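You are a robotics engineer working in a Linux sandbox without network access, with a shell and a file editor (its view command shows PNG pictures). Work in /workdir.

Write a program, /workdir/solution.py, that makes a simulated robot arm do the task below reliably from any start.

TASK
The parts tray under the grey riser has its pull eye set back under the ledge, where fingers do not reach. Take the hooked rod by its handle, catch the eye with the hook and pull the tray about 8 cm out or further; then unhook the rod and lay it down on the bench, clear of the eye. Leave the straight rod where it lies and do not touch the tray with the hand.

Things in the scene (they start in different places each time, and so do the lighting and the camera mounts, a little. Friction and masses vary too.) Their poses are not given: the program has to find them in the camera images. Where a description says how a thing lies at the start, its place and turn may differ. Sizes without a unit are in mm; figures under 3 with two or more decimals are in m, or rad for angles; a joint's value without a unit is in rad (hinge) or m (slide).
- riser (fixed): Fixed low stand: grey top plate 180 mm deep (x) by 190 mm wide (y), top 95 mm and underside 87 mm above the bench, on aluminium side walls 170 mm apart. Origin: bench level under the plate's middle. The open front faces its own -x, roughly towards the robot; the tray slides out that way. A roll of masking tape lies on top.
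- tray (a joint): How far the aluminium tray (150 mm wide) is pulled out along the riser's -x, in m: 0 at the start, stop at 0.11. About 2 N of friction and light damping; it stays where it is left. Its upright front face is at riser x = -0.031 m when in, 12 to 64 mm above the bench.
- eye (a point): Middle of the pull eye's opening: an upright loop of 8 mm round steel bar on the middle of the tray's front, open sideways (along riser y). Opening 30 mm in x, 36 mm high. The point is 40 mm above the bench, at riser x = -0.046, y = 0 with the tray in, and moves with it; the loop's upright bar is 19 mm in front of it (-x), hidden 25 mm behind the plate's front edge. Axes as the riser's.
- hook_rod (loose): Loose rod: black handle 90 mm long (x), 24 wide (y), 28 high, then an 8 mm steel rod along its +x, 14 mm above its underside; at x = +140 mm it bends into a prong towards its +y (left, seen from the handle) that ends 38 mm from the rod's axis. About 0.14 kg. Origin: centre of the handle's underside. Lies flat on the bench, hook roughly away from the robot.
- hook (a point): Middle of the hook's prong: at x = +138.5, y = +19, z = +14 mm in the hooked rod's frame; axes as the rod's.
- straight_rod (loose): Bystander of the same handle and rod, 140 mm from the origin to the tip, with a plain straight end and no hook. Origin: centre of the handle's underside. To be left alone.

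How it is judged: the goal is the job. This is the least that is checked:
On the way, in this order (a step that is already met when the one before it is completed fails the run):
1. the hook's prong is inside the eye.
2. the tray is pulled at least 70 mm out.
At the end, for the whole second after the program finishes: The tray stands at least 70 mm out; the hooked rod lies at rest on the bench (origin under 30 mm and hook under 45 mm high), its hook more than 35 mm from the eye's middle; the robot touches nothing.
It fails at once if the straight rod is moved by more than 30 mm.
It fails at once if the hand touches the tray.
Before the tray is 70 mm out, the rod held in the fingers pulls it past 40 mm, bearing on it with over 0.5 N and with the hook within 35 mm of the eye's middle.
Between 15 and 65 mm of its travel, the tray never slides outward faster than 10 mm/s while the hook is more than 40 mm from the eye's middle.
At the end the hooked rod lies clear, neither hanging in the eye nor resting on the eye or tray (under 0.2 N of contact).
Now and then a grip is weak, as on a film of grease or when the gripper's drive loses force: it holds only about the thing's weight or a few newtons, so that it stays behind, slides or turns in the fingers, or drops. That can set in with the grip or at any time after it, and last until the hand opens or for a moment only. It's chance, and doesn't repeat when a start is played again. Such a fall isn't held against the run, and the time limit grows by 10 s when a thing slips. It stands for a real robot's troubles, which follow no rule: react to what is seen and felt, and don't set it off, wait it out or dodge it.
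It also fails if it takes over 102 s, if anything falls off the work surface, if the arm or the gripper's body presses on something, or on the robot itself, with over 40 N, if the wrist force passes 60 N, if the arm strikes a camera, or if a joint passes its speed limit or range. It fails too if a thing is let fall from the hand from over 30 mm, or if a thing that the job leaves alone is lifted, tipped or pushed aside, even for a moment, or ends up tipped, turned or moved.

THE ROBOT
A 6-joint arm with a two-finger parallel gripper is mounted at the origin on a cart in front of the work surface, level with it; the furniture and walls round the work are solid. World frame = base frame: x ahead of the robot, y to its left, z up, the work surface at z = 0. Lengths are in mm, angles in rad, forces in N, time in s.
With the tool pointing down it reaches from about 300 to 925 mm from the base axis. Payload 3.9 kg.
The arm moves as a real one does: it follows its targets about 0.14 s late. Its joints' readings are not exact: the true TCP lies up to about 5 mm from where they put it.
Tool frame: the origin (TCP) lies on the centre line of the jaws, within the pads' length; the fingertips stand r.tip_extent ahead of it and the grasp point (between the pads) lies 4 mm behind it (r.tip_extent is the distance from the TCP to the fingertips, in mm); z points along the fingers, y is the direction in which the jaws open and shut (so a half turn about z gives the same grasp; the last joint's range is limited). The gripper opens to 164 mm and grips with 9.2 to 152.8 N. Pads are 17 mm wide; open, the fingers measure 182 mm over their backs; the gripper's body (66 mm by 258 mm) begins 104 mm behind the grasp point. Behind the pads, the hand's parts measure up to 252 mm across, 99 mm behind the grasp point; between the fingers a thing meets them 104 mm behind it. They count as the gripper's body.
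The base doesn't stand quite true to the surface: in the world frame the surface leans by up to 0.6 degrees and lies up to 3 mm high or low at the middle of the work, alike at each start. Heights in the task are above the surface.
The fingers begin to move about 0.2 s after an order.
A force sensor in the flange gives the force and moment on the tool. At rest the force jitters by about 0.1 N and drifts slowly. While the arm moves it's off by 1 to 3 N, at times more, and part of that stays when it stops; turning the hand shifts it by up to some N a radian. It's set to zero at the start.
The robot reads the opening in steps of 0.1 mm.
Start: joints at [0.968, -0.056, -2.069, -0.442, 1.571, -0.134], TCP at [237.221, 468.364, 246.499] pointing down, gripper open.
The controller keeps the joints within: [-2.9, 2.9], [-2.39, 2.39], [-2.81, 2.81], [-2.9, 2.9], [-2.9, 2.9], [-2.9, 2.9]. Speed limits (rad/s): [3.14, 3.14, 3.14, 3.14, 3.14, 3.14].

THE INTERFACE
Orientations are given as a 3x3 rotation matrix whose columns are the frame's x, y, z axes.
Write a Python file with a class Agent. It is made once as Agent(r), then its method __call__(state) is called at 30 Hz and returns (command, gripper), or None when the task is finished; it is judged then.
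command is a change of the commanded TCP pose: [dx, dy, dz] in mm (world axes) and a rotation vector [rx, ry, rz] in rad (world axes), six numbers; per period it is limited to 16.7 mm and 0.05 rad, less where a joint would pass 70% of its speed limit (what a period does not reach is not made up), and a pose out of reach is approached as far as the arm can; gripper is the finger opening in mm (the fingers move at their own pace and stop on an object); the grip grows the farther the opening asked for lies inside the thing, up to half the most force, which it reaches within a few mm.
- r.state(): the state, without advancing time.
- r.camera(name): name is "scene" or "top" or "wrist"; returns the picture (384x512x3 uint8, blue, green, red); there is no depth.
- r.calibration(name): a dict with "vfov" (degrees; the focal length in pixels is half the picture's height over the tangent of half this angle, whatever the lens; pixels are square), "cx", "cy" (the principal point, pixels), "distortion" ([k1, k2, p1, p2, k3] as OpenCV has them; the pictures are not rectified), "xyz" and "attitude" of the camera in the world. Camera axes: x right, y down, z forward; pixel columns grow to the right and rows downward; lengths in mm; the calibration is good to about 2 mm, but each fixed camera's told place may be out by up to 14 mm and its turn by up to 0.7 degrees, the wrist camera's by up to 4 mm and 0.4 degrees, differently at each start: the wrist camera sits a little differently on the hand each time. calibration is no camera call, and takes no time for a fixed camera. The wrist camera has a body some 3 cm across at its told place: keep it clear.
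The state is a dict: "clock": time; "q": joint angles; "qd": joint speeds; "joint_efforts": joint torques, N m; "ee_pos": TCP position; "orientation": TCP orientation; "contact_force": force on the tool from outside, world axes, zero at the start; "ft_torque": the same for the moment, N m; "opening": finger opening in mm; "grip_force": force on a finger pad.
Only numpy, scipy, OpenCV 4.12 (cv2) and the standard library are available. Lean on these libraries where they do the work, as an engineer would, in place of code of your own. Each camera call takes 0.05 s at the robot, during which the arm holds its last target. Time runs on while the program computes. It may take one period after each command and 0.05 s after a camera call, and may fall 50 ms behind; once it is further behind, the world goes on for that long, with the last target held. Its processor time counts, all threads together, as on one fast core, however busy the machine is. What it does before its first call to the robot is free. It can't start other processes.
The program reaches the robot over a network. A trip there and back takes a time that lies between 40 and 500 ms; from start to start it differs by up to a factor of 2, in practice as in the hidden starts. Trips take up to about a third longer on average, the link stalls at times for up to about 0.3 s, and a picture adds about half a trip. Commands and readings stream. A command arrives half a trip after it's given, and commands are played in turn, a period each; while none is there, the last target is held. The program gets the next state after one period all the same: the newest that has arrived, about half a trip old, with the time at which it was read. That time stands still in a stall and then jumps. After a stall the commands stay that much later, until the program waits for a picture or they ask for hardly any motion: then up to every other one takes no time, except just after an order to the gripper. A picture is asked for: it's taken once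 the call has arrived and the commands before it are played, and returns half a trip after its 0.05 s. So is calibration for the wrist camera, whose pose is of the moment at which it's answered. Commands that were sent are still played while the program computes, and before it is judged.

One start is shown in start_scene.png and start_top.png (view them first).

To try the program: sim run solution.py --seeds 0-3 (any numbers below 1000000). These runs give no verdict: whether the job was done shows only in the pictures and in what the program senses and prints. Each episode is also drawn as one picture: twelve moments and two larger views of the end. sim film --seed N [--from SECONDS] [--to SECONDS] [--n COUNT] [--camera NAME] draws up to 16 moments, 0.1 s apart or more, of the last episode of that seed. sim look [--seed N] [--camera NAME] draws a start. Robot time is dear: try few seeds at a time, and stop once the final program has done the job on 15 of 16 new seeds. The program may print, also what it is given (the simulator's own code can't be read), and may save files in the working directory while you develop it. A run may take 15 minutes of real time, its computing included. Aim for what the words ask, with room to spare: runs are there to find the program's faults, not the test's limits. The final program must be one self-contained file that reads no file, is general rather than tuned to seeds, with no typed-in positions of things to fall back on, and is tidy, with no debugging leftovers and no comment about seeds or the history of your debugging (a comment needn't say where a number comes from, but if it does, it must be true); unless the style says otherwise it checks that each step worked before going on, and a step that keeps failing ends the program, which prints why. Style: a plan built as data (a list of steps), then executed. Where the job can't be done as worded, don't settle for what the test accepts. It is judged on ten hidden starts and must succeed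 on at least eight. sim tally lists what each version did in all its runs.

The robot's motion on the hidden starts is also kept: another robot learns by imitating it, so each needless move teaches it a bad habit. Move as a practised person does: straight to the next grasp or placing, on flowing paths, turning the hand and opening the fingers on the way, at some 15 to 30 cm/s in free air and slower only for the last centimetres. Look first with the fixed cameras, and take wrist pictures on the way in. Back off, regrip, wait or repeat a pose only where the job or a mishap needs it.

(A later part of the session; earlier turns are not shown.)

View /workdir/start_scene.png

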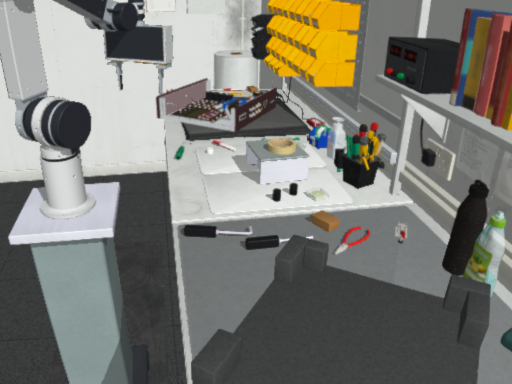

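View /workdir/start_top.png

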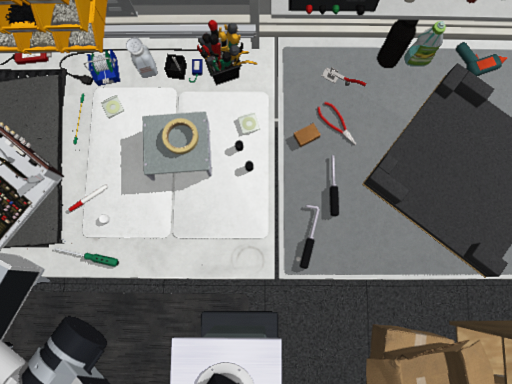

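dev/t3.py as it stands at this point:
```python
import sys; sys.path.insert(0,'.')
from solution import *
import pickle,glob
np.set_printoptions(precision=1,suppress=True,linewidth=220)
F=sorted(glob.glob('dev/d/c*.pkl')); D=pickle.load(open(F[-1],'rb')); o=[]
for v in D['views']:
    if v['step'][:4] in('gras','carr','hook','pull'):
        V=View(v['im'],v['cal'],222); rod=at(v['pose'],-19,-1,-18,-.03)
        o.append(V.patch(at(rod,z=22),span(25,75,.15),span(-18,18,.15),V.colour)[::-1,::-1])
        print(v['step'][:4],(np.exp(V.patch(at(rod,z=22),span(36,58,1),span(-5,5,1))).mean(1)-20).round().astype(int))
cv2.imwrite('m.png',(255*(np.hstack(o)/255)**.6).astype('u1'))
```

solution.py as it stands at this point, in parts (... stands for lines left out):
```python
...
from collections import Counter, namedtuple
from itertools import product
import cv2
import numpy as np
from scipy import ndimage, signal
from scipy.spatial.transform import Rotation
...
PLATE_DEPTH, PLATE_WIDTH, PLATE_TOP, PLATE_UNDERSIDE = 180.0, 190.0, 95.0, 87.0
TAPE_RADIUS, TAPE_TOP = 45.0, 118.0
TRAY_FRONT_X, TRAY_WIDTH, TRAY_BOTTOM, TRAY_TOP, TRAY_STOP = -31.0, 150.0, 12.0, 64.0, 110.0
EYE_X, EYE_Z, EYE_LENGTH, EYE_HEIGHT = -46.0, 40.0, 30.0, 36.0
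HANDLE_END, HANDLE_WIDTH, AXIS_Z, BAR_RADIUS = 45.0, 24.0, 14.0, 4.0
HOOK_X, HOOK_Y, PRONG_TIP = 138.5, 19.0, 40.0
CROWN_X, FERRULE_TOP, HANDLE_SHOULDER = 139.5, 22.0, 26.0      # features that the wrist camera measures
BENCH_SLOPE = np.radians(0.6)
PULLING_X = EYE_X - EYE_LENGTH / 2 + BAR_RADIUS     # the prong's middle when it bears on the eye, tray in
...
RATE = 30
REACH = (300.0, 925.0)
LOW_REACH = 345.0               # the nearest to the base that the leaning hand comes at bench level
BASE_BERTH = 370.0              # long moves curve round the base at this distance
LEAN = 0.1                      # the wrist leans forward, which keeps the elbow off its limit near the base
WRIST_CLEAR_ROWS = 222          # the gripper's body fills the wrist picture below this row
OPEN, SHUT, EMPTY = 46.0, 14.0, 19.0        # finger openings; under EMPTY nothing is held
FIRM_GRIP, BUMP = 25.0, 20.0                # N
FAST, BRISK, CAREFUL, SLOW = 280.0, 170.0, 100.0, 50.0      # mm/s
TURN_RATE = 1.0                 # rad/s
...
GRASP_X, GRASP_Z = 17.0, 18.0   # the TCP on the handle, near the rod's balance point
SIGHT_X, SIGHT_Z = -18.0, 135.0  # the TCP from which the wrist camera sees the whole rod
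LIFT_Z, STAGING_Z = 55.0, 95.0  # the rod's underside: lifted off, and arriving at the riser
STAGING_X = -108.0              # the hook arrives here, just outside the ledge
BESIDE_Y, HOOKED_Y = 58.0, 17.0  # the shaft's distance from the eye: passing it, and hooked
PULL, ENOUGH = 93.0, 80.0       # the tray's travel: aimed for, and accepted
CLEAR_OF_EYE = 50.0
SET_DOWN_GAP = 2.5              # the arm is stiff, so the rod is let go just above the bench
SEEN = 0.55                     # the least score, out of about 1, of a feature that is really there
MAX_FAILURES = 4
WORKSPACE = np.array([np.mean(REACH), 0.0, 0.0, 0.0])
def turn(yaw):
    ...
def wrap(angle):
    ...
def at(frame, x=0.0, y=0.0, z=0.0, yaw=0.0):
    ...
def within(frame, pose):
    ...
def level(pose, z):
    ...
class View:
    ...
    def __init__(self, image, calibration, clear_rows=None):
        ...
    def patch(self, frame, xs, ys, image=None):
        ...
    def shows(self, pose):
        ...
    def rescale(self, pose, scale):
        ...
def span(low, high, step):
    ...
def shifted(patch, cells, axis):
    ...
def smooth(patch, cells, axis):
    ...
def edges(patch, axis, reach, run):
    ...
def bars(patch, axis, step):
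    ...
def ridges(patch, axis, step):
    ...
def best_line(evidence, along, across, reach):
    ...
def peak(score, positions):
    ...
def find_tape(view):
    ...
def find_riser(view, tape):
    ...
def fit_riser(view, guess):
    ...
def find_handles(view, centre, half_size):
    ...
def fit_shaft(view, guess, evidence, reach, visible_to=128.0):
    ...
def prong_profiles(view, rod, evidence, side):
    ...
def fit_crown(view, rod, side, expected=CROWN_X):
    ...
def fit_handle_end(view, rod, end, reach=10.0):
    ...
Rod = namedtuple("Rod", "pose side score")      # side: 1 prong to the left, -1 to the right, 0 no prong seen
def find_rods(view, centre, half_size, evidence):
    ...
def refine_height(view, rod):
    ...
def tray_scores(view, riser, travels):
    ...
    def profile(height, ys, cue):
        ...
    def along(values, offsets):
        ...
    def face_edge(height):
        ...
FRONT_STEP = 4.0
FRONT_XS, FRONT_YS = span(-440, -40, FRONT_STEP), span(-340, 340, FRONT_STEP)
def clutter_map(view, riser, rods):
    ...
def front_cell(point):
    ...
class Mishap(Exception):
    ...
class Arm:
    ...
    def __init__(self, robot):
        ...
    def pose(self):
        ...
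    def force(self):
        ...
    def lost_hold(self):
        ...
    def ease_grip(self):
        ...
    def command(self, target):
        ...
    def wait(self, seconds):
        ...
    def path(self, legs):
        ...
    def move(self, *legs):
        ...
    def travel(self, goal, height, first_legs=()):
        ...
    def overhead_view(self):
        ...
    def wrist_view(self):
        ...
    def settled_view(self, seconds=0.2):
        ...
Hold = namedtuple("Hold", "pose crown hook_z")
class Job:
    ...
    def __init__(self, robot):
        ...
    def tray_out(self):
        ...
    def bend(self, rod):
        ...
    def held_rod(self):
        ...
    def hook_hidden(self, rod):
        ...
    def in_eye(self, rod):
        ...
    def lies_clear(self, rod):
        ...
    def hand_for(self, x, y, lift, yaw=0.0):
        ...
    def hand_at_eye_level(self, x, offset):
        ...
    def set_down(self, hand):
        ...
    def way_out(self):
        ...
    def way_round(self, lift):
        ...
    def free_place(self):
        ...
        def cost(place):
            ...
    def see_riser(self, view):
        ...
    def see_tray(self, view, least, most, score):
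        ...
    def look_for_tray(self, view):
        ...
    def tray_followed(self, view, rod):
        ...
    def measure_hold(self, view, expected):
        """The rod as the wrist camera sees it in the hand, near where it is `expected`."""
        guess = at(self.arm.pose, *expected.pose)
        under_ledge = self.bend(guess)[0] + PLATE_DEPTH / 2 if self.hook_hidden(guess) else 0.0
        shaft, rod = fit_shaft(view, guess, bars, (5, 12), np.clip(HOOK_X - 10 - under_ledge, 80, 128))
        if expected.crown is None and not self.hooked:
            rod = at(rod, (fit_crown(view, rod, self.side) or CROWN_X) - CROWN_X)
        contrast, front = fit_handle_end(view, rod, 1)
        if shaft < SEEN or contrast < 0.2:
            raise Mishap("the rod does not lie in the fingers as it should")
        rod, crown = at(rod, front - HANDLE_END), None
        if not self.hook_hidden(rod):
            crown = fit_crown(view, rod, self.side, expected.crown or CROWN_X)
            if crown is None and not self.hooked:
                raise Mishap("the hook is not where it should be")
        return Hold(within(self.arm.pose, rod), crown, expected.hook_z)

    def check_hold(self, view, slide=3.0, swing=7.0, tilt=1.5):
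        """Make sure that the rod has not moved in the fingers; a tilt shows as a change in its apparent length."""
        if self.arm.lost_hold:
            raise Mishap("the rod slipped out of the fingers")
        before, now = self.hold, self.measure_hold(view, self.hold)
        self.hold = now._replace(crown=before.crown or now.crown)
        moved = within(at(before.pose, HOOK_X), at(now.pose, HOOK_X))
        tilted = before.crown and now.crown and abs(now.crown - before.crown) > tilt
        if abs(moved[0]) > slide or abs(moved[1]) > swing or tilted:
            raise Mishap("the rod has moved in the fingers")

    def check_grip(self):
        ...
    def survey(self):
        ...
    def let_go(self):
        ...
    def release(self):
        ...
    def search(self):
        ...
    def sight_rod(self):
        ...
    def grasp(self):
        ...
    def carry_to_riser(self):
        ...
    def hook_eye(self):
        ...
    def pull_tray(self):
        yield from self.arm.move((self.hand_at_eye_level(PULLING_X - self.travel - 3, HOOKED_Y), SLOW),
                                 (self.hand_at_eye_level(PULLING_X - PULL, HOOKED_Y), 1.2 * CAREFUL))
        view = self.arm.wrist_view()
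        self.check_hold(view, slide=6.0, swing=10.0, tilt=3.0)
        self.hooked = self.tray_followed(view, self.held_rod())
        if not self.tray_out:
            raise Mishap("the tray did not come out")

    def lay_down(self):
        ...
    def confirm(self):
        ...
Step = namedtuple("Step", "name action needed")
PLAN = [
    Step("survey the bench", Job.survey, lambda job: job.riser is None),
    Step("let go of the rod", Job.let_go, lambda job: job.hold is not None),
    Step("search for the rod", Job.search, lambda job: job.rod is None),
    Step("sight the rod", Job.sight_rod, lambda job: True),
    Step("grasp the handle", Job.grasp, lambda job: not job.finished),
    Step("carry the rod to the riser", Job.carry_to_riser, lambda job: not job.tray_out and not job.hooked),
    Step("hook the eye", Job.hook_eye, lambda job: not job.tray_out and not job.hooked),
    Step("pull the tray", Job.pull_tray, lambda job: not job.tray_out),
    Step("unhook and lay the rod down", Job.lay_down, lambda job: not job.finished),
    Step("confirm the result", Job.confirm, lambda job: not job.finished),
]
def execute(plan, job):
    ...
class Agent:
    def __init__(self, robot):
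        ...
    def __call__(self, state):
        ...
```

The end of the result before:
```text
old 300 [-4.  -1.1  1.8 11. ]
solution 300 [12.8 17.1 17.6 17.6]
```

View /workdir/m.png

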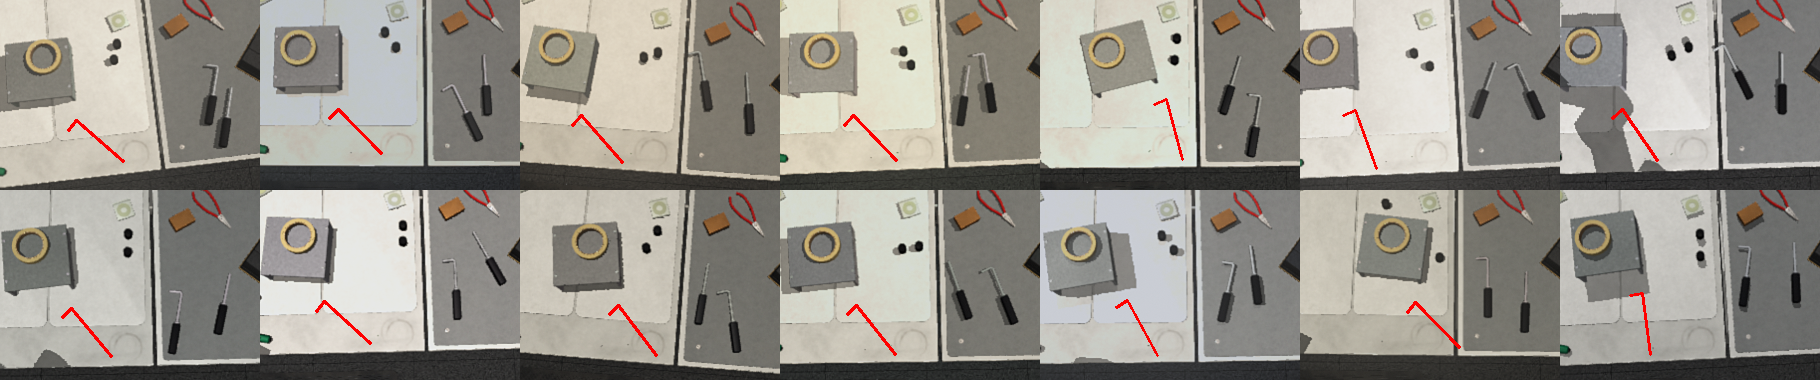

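```bash
cd /workdir; f(){ sim run solution.py --seeds $1 | grep -vE "drawn|printed" | sed 's/peaks.*limit)://'; }; f 2001; f 2012; f 3000-3007
```

```text
seed 2001: ran (18.57 s, 0.25 s of it while the program computed)
   {'wrist_N': 4.99, 'joint_speed': 0.37}
    Done: the tray is 91 mm out and the rod lies clear.
1 run
seed 2012: ran (19.97 s, 0.56 s of it while the program computed)
   {'wrist_N': 4.38, 'joint_speed': 0.41}
    Done: the tray is 90 mm out and the rod lies clear.
1 run
seed 3000: ran (18.99 s, 0.27 s of it while the program computed)
   {'wrist_N': 4.43, 'joint_speed': 0.39}
    Done: the tray is 91 mm out and the rod lies clear.
seed 3001: ran (20.31 s, 0.46 s of it while the program computed)
   {'wrist_N': 5.53, 'joint_speed': 0.38}
    Done: the tray is 92 mm out and the rod lies clear.
seed 3002: ran (19.67 s, 0.51 s of it while the program computed)
   {'wrist_N': 5.09, 'joint_speed': 0.39}
    Done: the tray is 91 mm out and the rod lies clear.
seed 3003: ran (18.52 s, 0.22 s of it while the program computed)
   {'wrist_N': 4.48, 'joint_speed': 0.3}
    Done: the tray is 90 mm out and the rod lies clear.
seed 3004: ran (20.75 s, 0.35 s of it while the program computed)
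   {'wrist_N': 5.54, 'joint_speed': 0.25}
    Done: the tray is 90 mm out and the rod lies clear.
seed 3005: ran (22.69 s, 0.37 s of it while the program computed)
   {'wrist_N': 4.49, 'joint_speed': 0.39}
    7.1 s, grasp the handle: the grip is weak
    Done: the tray is 91 mm out and the rod lies clear.
seed 3006: ran (20.16 s, 0.42 s of it while the program computed)
   {'wrist_N': 5.13, 'joint_speed': 0.38}
    Done: the tray is 91 mm out and the rod lies clear.
seed 3007: ran (19.54 s, 0.31 s of it while the program computed)
   {'wrist_N': 4.27, 'joint_speed': 0.28}
    Done: the tray is 90 mm out and the rod lies clear.
8 run
```

```bash
cd /workdir; sim run solution.py --seeds 3008-3015 | grep -vE "drawn|printed" | sed 's/peaks.*limit)://'; sim tally | tail -1; awk 'length>120' solution.py; python3 -c "
import cv2,numpy as np,glob
I=[cv2.imread(glob.glob(f'pics/film_*_{s}.png')[0])[675:] for s in range(3000,3016)]
I=[np.hstack([i[:270,130:430],i[90:360,720:1060]]) for i in I]
I=[cv2.resize(i,None,fx=.78,fy=.78,interpolation=cv2.INTER_AREA) for i in I]
cv2.imwrite('m.png',np.vstack([np.hstack(I[k:k+4]) for k in range(0,16,4)]))"
```

View /workdir/m.png

```text
seed 3008: ran (19.32 s, 0.33 s of it while the program computed)
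   {'wrist_N': 5.28, 'joint_speed': 0.36}
    Done: the tray is 91 mm out and the rod lies clear.
seed 3009: ran (21.79 s, 0.33 s of it while the program computed)
   {'wrist_N': 5.43, 'joint_speed': 0.39}
    Done: the tray is 91 mm out and the rod lies clear.
seed 3010: ran (21.87 s, 0.35 s of it while the program computed)
   {'wrist_N': 5.88, 'joint_speed': 0.39}
    Done: the tray is 91 mm out and the rod lies clear.
seed 3011: ran (25.37 s, 0.32 s of it while the program computed)
   {'wrist_N': 5.96, 'joint_speed': 0.31}
    15.3 s, pull the tray: the rod has moved in the fingers
    Done: the tray is 90 mm out and the rod lies clear.
seed 3012: ran (18.0 s, 0.34 s of it while the program computed)
   {'wrist_N': 3.98, 'joint_speed': 0.36}
    Done: the tray is 90 mm out and the rod lies clear.
seed 3013: ran (21.01 s, 0.35 s of it while the program computed)
   {'wrist_N': 5.02, 'joint_speed': 0.41}
    Done: the tray is 90 mm out and the rod lies clear.
seed 3014: ran (25.02 s, 0.43 s of it while the program computed)
   {'wrist_N': 7.4, 'joint_speed': 0.27}
    8.0 s, grasp the handle: the grip is weak
    Done: the tray is 91 mm out and the rod lies clear.
seed 3015: ran (18.98 s, 0.38 s of it while the program computed)
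   {'wrist_N': 5.03, 'joint_speed': 0.36}
    Done: the tray is 92 mm out and the rod lies clear.
8 run
version 16, solution.py as it stands: 18 runs, on seeds 2001,2012,3000-3015; peak wrist force 7 N, highest fall 2 mm, largest shift of a thing to be left alone 94 mm
```

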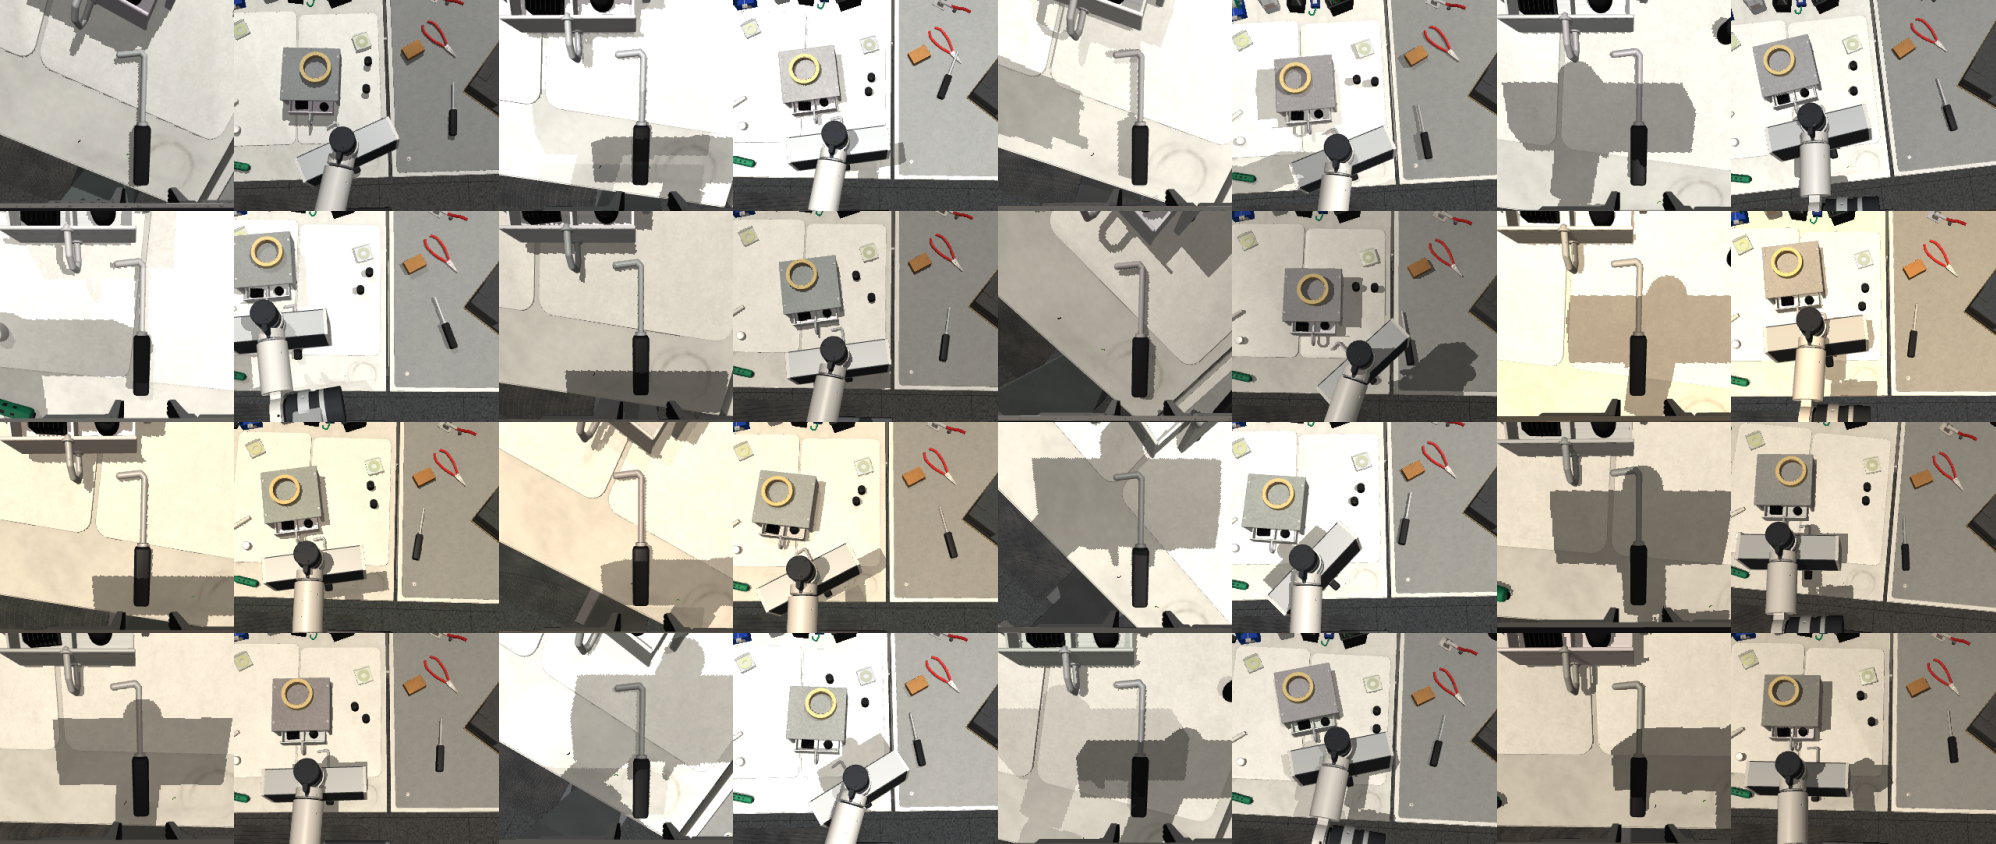

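```bash
cd /workdir; a=$(sim look --seed 3001 --camera top | sed 's/picture: //'); b=$(sim film --seed 3011 --from 10.5 --to 15.3 --n 4 --camera wrist | sed 's/picture: //'); python3 -c "
import cv2,numpy as np,glob
a=cv2.resize(cv2.imread('$a'),(600,450)); e=cv2.imread(glob.glob('pics/film_*_3001.png')[0])[675:,600:]
cv2.imwrite('m.png',np.vstack([np.hstack([a,e]),cv2.imread('$b')]))"
```

View /workdir/m.png

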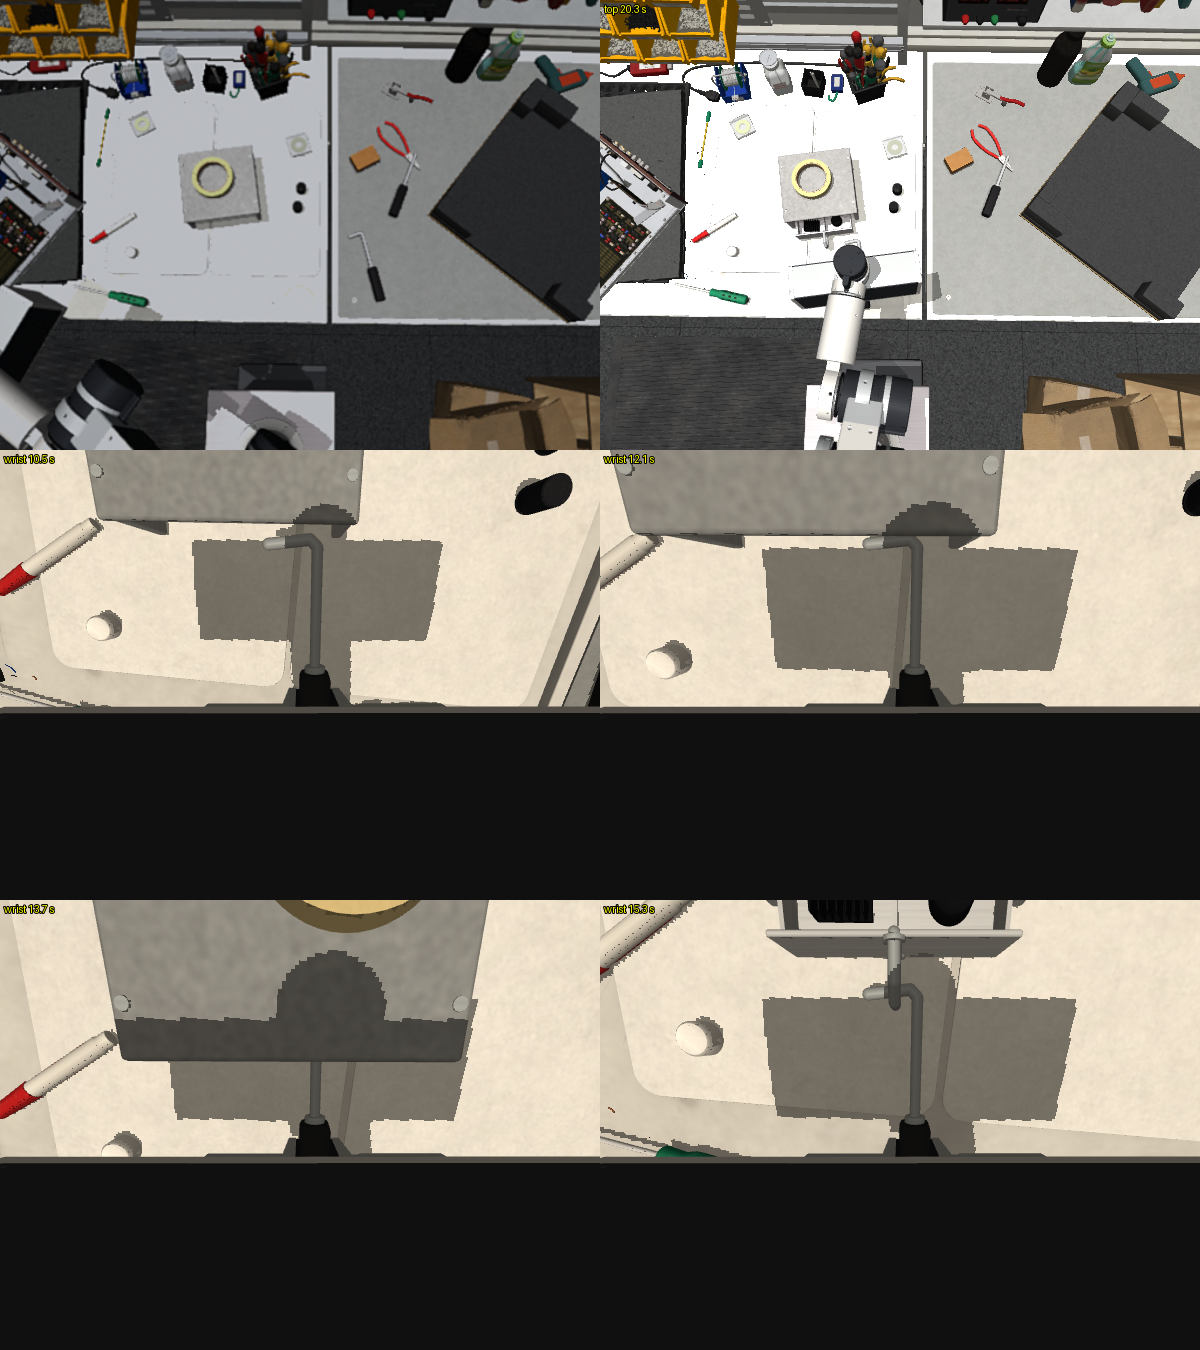

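```bash
cd /workdir; python3 - <<'E'
s=open('solution.py').read()
def rep(a,b):
    global s
    assert s.count(a)==1,(s.count(a),a); s=s.replace(a,b)
rep("        if not self.hook_hidden(rod):\n            crown = fit_crown","        if not self.hooked and not self.hook_hidden(rod):\n            crown = fit_crown")
rep("            if crown is None and not self.hooked:\n","            if crown is None:\n")
rep("slide=6.0, swing=10.0, tilt=3.0)","slide=6.0, swing=10.0)")
rep("def check_hold(self, view, slide=3.0, swing=7.0, tilt=1.5):","def check_hold(self, view, slide=3.0, swing=7.0):")
rep("abs(now.crown - before.crown) > tilt","abs(now.crown - before.crown) > 1.5")
open('solution.py','w').write(s)
E
f(){ sim run solution.py --seeds $1 | grep -vE "drawn|printed" | sed 's/peaks.*limit)://'; }; f 3011; f 4000-4007
```

```text
seed 3011: ran (34.23 s, 0.43 s of it while the program computed)
   {'wrist_N': 5.61, 'joint_speed': 0.26}
    10.9 s, carry the rod to the riser: the rod has moved in the fingers
    18.2 s, carry the rod to the riser: the rod has moved in the fingers
    25.5 s, carry the rod to the riser: the rod has moved in the fingers
    32.8 s, carry the rod to the riser: the rod has moved in the fingers
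    Giving up: 'carry the rod to the riser' has failed 4 times.
1 run
seed 4000: ran (27.62 s, 0.46 s of it while the program computed)
   {'wrist_N': 14.1, 'joint_speed': 0.35}
    10.2 s, carry the rod to the riser: the rod has moved in the fingers
    Done: the tray is 92 mm out and the rod lies clear.
seed 4001: ran (22.04 s, 0.51 s of it while the program computed)
   {'wrist_N': 5.55, 'joint_speed': 0.36}
    Done: the tray is 90 mm out and the rod lies clear.
seed 4002: ran (20.15 s, 0.33 s of it while the program computed)
   {'wrist_N': 4.91, 'joint_speed': 0.31}
    Done: the tray is 90 mm out and the rod lies clear.
seed 4003: ran (19.79 s, 0.53 s of it while the program computed)
   {'wrist_N': 3.75, 'joint_speed': 0.38}
    Done: the tray is 90 mm out and the rod lies clear.
seed 4004: ran (19.87 s, 0.21 s of it while the program computed)
   {'wrist_N': 5.38, 'joint_speed': 0.34}
    Done: the tray is 90 mm out and the rod lies clear.
seed 4005: ran (19.54 s, 0.37 s of it while the program computed)
   {'wrist_N': 5.48, 'joint_speed': 0.27}
    Done: the tray is 91 mm out and the rod lies clear.
seed 4006: ran (19.07 s, 0.39 s of it while the program computed)
   {'wrist_N': 8.88, 'joint_speed': 0.28}
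    Done: the tray is 91 mm out and the rod lies clear.
seed 4007: ran (21.9 s, 0.31 s of it while the program computed)
   {'wrist_N': 4.76, 'joint_speed': 0.39}
    Done: the tray is 91 mm out and the rod lies clear.
8 run
```

```bash
cd /workdir; mkdir -p d; (cat solution.py dev/x3.py; echo "MAX_FAILURES=2"; cat dev/devtail.py) > dev.py; sim run dev.py --seeds 3011 | cut -c1-140; mv d/* dev/d/
b=$(sim film --seed 4000 --from 7 --to 12 --n 12 --camera wrist | sed 's/picture: //'); cp $b dev/s4000.png
cat > dev/t6.py <<'E'
import sys; sys.path.insert(0,'.')
from solution import *
import pickle,glob
np.set_printoptions(precision=2,suppress=True,linewidth=250)
D=pickle.load(open(sorted(glob.glob('dev/d/c*.pkl'))[-1],'rb')); o=[]
for v in D['views']:
    if v['step'][:4] in('gras','carr'):
        V=View(v['im'],v['cal'],222); rod=fit_shaft(V,at(v['pose'],-19,-1,-18),bars,(5,12))[1]
        o.append(V.patch(at(rod,z=14),span(110,165,.12),span(-10,45,.12),V.colour)[::-1,::-1])
        xs,b,br=prong_profiles(V,rod,bars,1); print(v['step'][:4],fit_crown(V,rod,1)); print((np.exp(br[14:52:2])-20).round(1)); print(b[14:52:2])
print(xs[14:52:2]); cv2.imwrite('m.png',np.hstack(o))
E
python3 dev/t6.py
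```

View /workdir/m.png

View /workdir/dev/s4000.png

```text
seed 3011: ran (20.34 s, 0.44 s of it while the program computed)
  peaks (forces smoothed over 0.04 s; joint_speed as a share of its limit): {'wrist_N': 3.9, 'joint_speed': 0.31}
  printed:
    0.1 > survey the bench
        find_rods (([ 439.51 -408.19    0.      0.23], 1, 0.88), ([ 466.45 -213.75    0.      0.12], 0, 0.00))
    0.1 > sight the rod
        find_rods (([ 455.05 -403.76    0.      0.21], 1, 0.98), ([ 481.16 -203.73    0.      0.1 ], 0, 0.00), ([ 576.19 -477.42    0.     -
        refine_height [ 455.7  -403.48    3.42    0.21]
    5.2 > grasp the handle
        hold ([-18.52   1.86 -18.    -0.01], 139.19, 14.00) hook [119.98   0.93] grip 76 23.491
    7.5 > carry the rod to the riser
        hold ([-18.53   1.63 -18.    -0.01], 140.22, 14.00) hook [119.97   0.81] grip 76 23.491
        fit_riser (1.29, [696.89 229.31   0.     0.08], 0.87)
    10.9 > hook the eye
        fit_riser (1.81, [696.29 230.02  -0.44   0.08], 0.90)
        hold ([-18.54   1.57 -18.    -0.  ], None, 14.00) hook [119.96   0.9 ] grip 76 23.491
    13.5 > pull the tray
        hold ([-18.54   1.6  -18.    -0.01], None, 14.00) hook [119.96   0.81] grip 76 23.491
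        tray 87..115 best 0.82 at 90
    15.4 > unhook and lay the rod down
    17.2 > confirm the result
        find_rods (([419.27 122.8   -0.44   0.08], 1, 1.27))
        tray 15..110 best 0.68 at 91
    Done: the tray is 88 mm out and the rod lies clear.
    min q3 -2.468 max fz 3.8 track [ 0.09  0.16  0.17 -0.  ]
seed 3011 drawn, picture: /workdir/pics/film_89_3011.png
1 run
gras 139.6426024096385
[207.  211.9 211.2 205.4 198.3 202.3 215.4 227.9 237.4 240.9 236.6 227.7 215.2 197.1 183.4 190.8 205.5 211.7 212.8]
[ 0.64  1.    1.05  0.49 -0.04  0.16  0.06  0.75  1.11  0.87  1.11  1.11  0.53 -0.17 -0.3  -0.23 -0.03  0.55  0.58]
carr 140.67102050727348
[128.1 128.1 127.2 120.3 103.1  87.4  83.7  90.4 110.6 138.8 150.9 148.6 142.9 134.4 126.9 126.2 126.8 127.1 130.4]
[ 0.46  0.48  0.6   0.52 -0.21 -0.29 -0.18 -0.01  0.78  1.05  1.09  0.22 -0.08  0.16  0.16  0.64  0.57  0.45  0.42]
[132.5 133.3 134.1 134.9 135.7 136.5 137.3 138.1 138.9 139.7 140.5 141.3 142.1 142.9 143.7 144.5 145.3 146.1 146.9]
```

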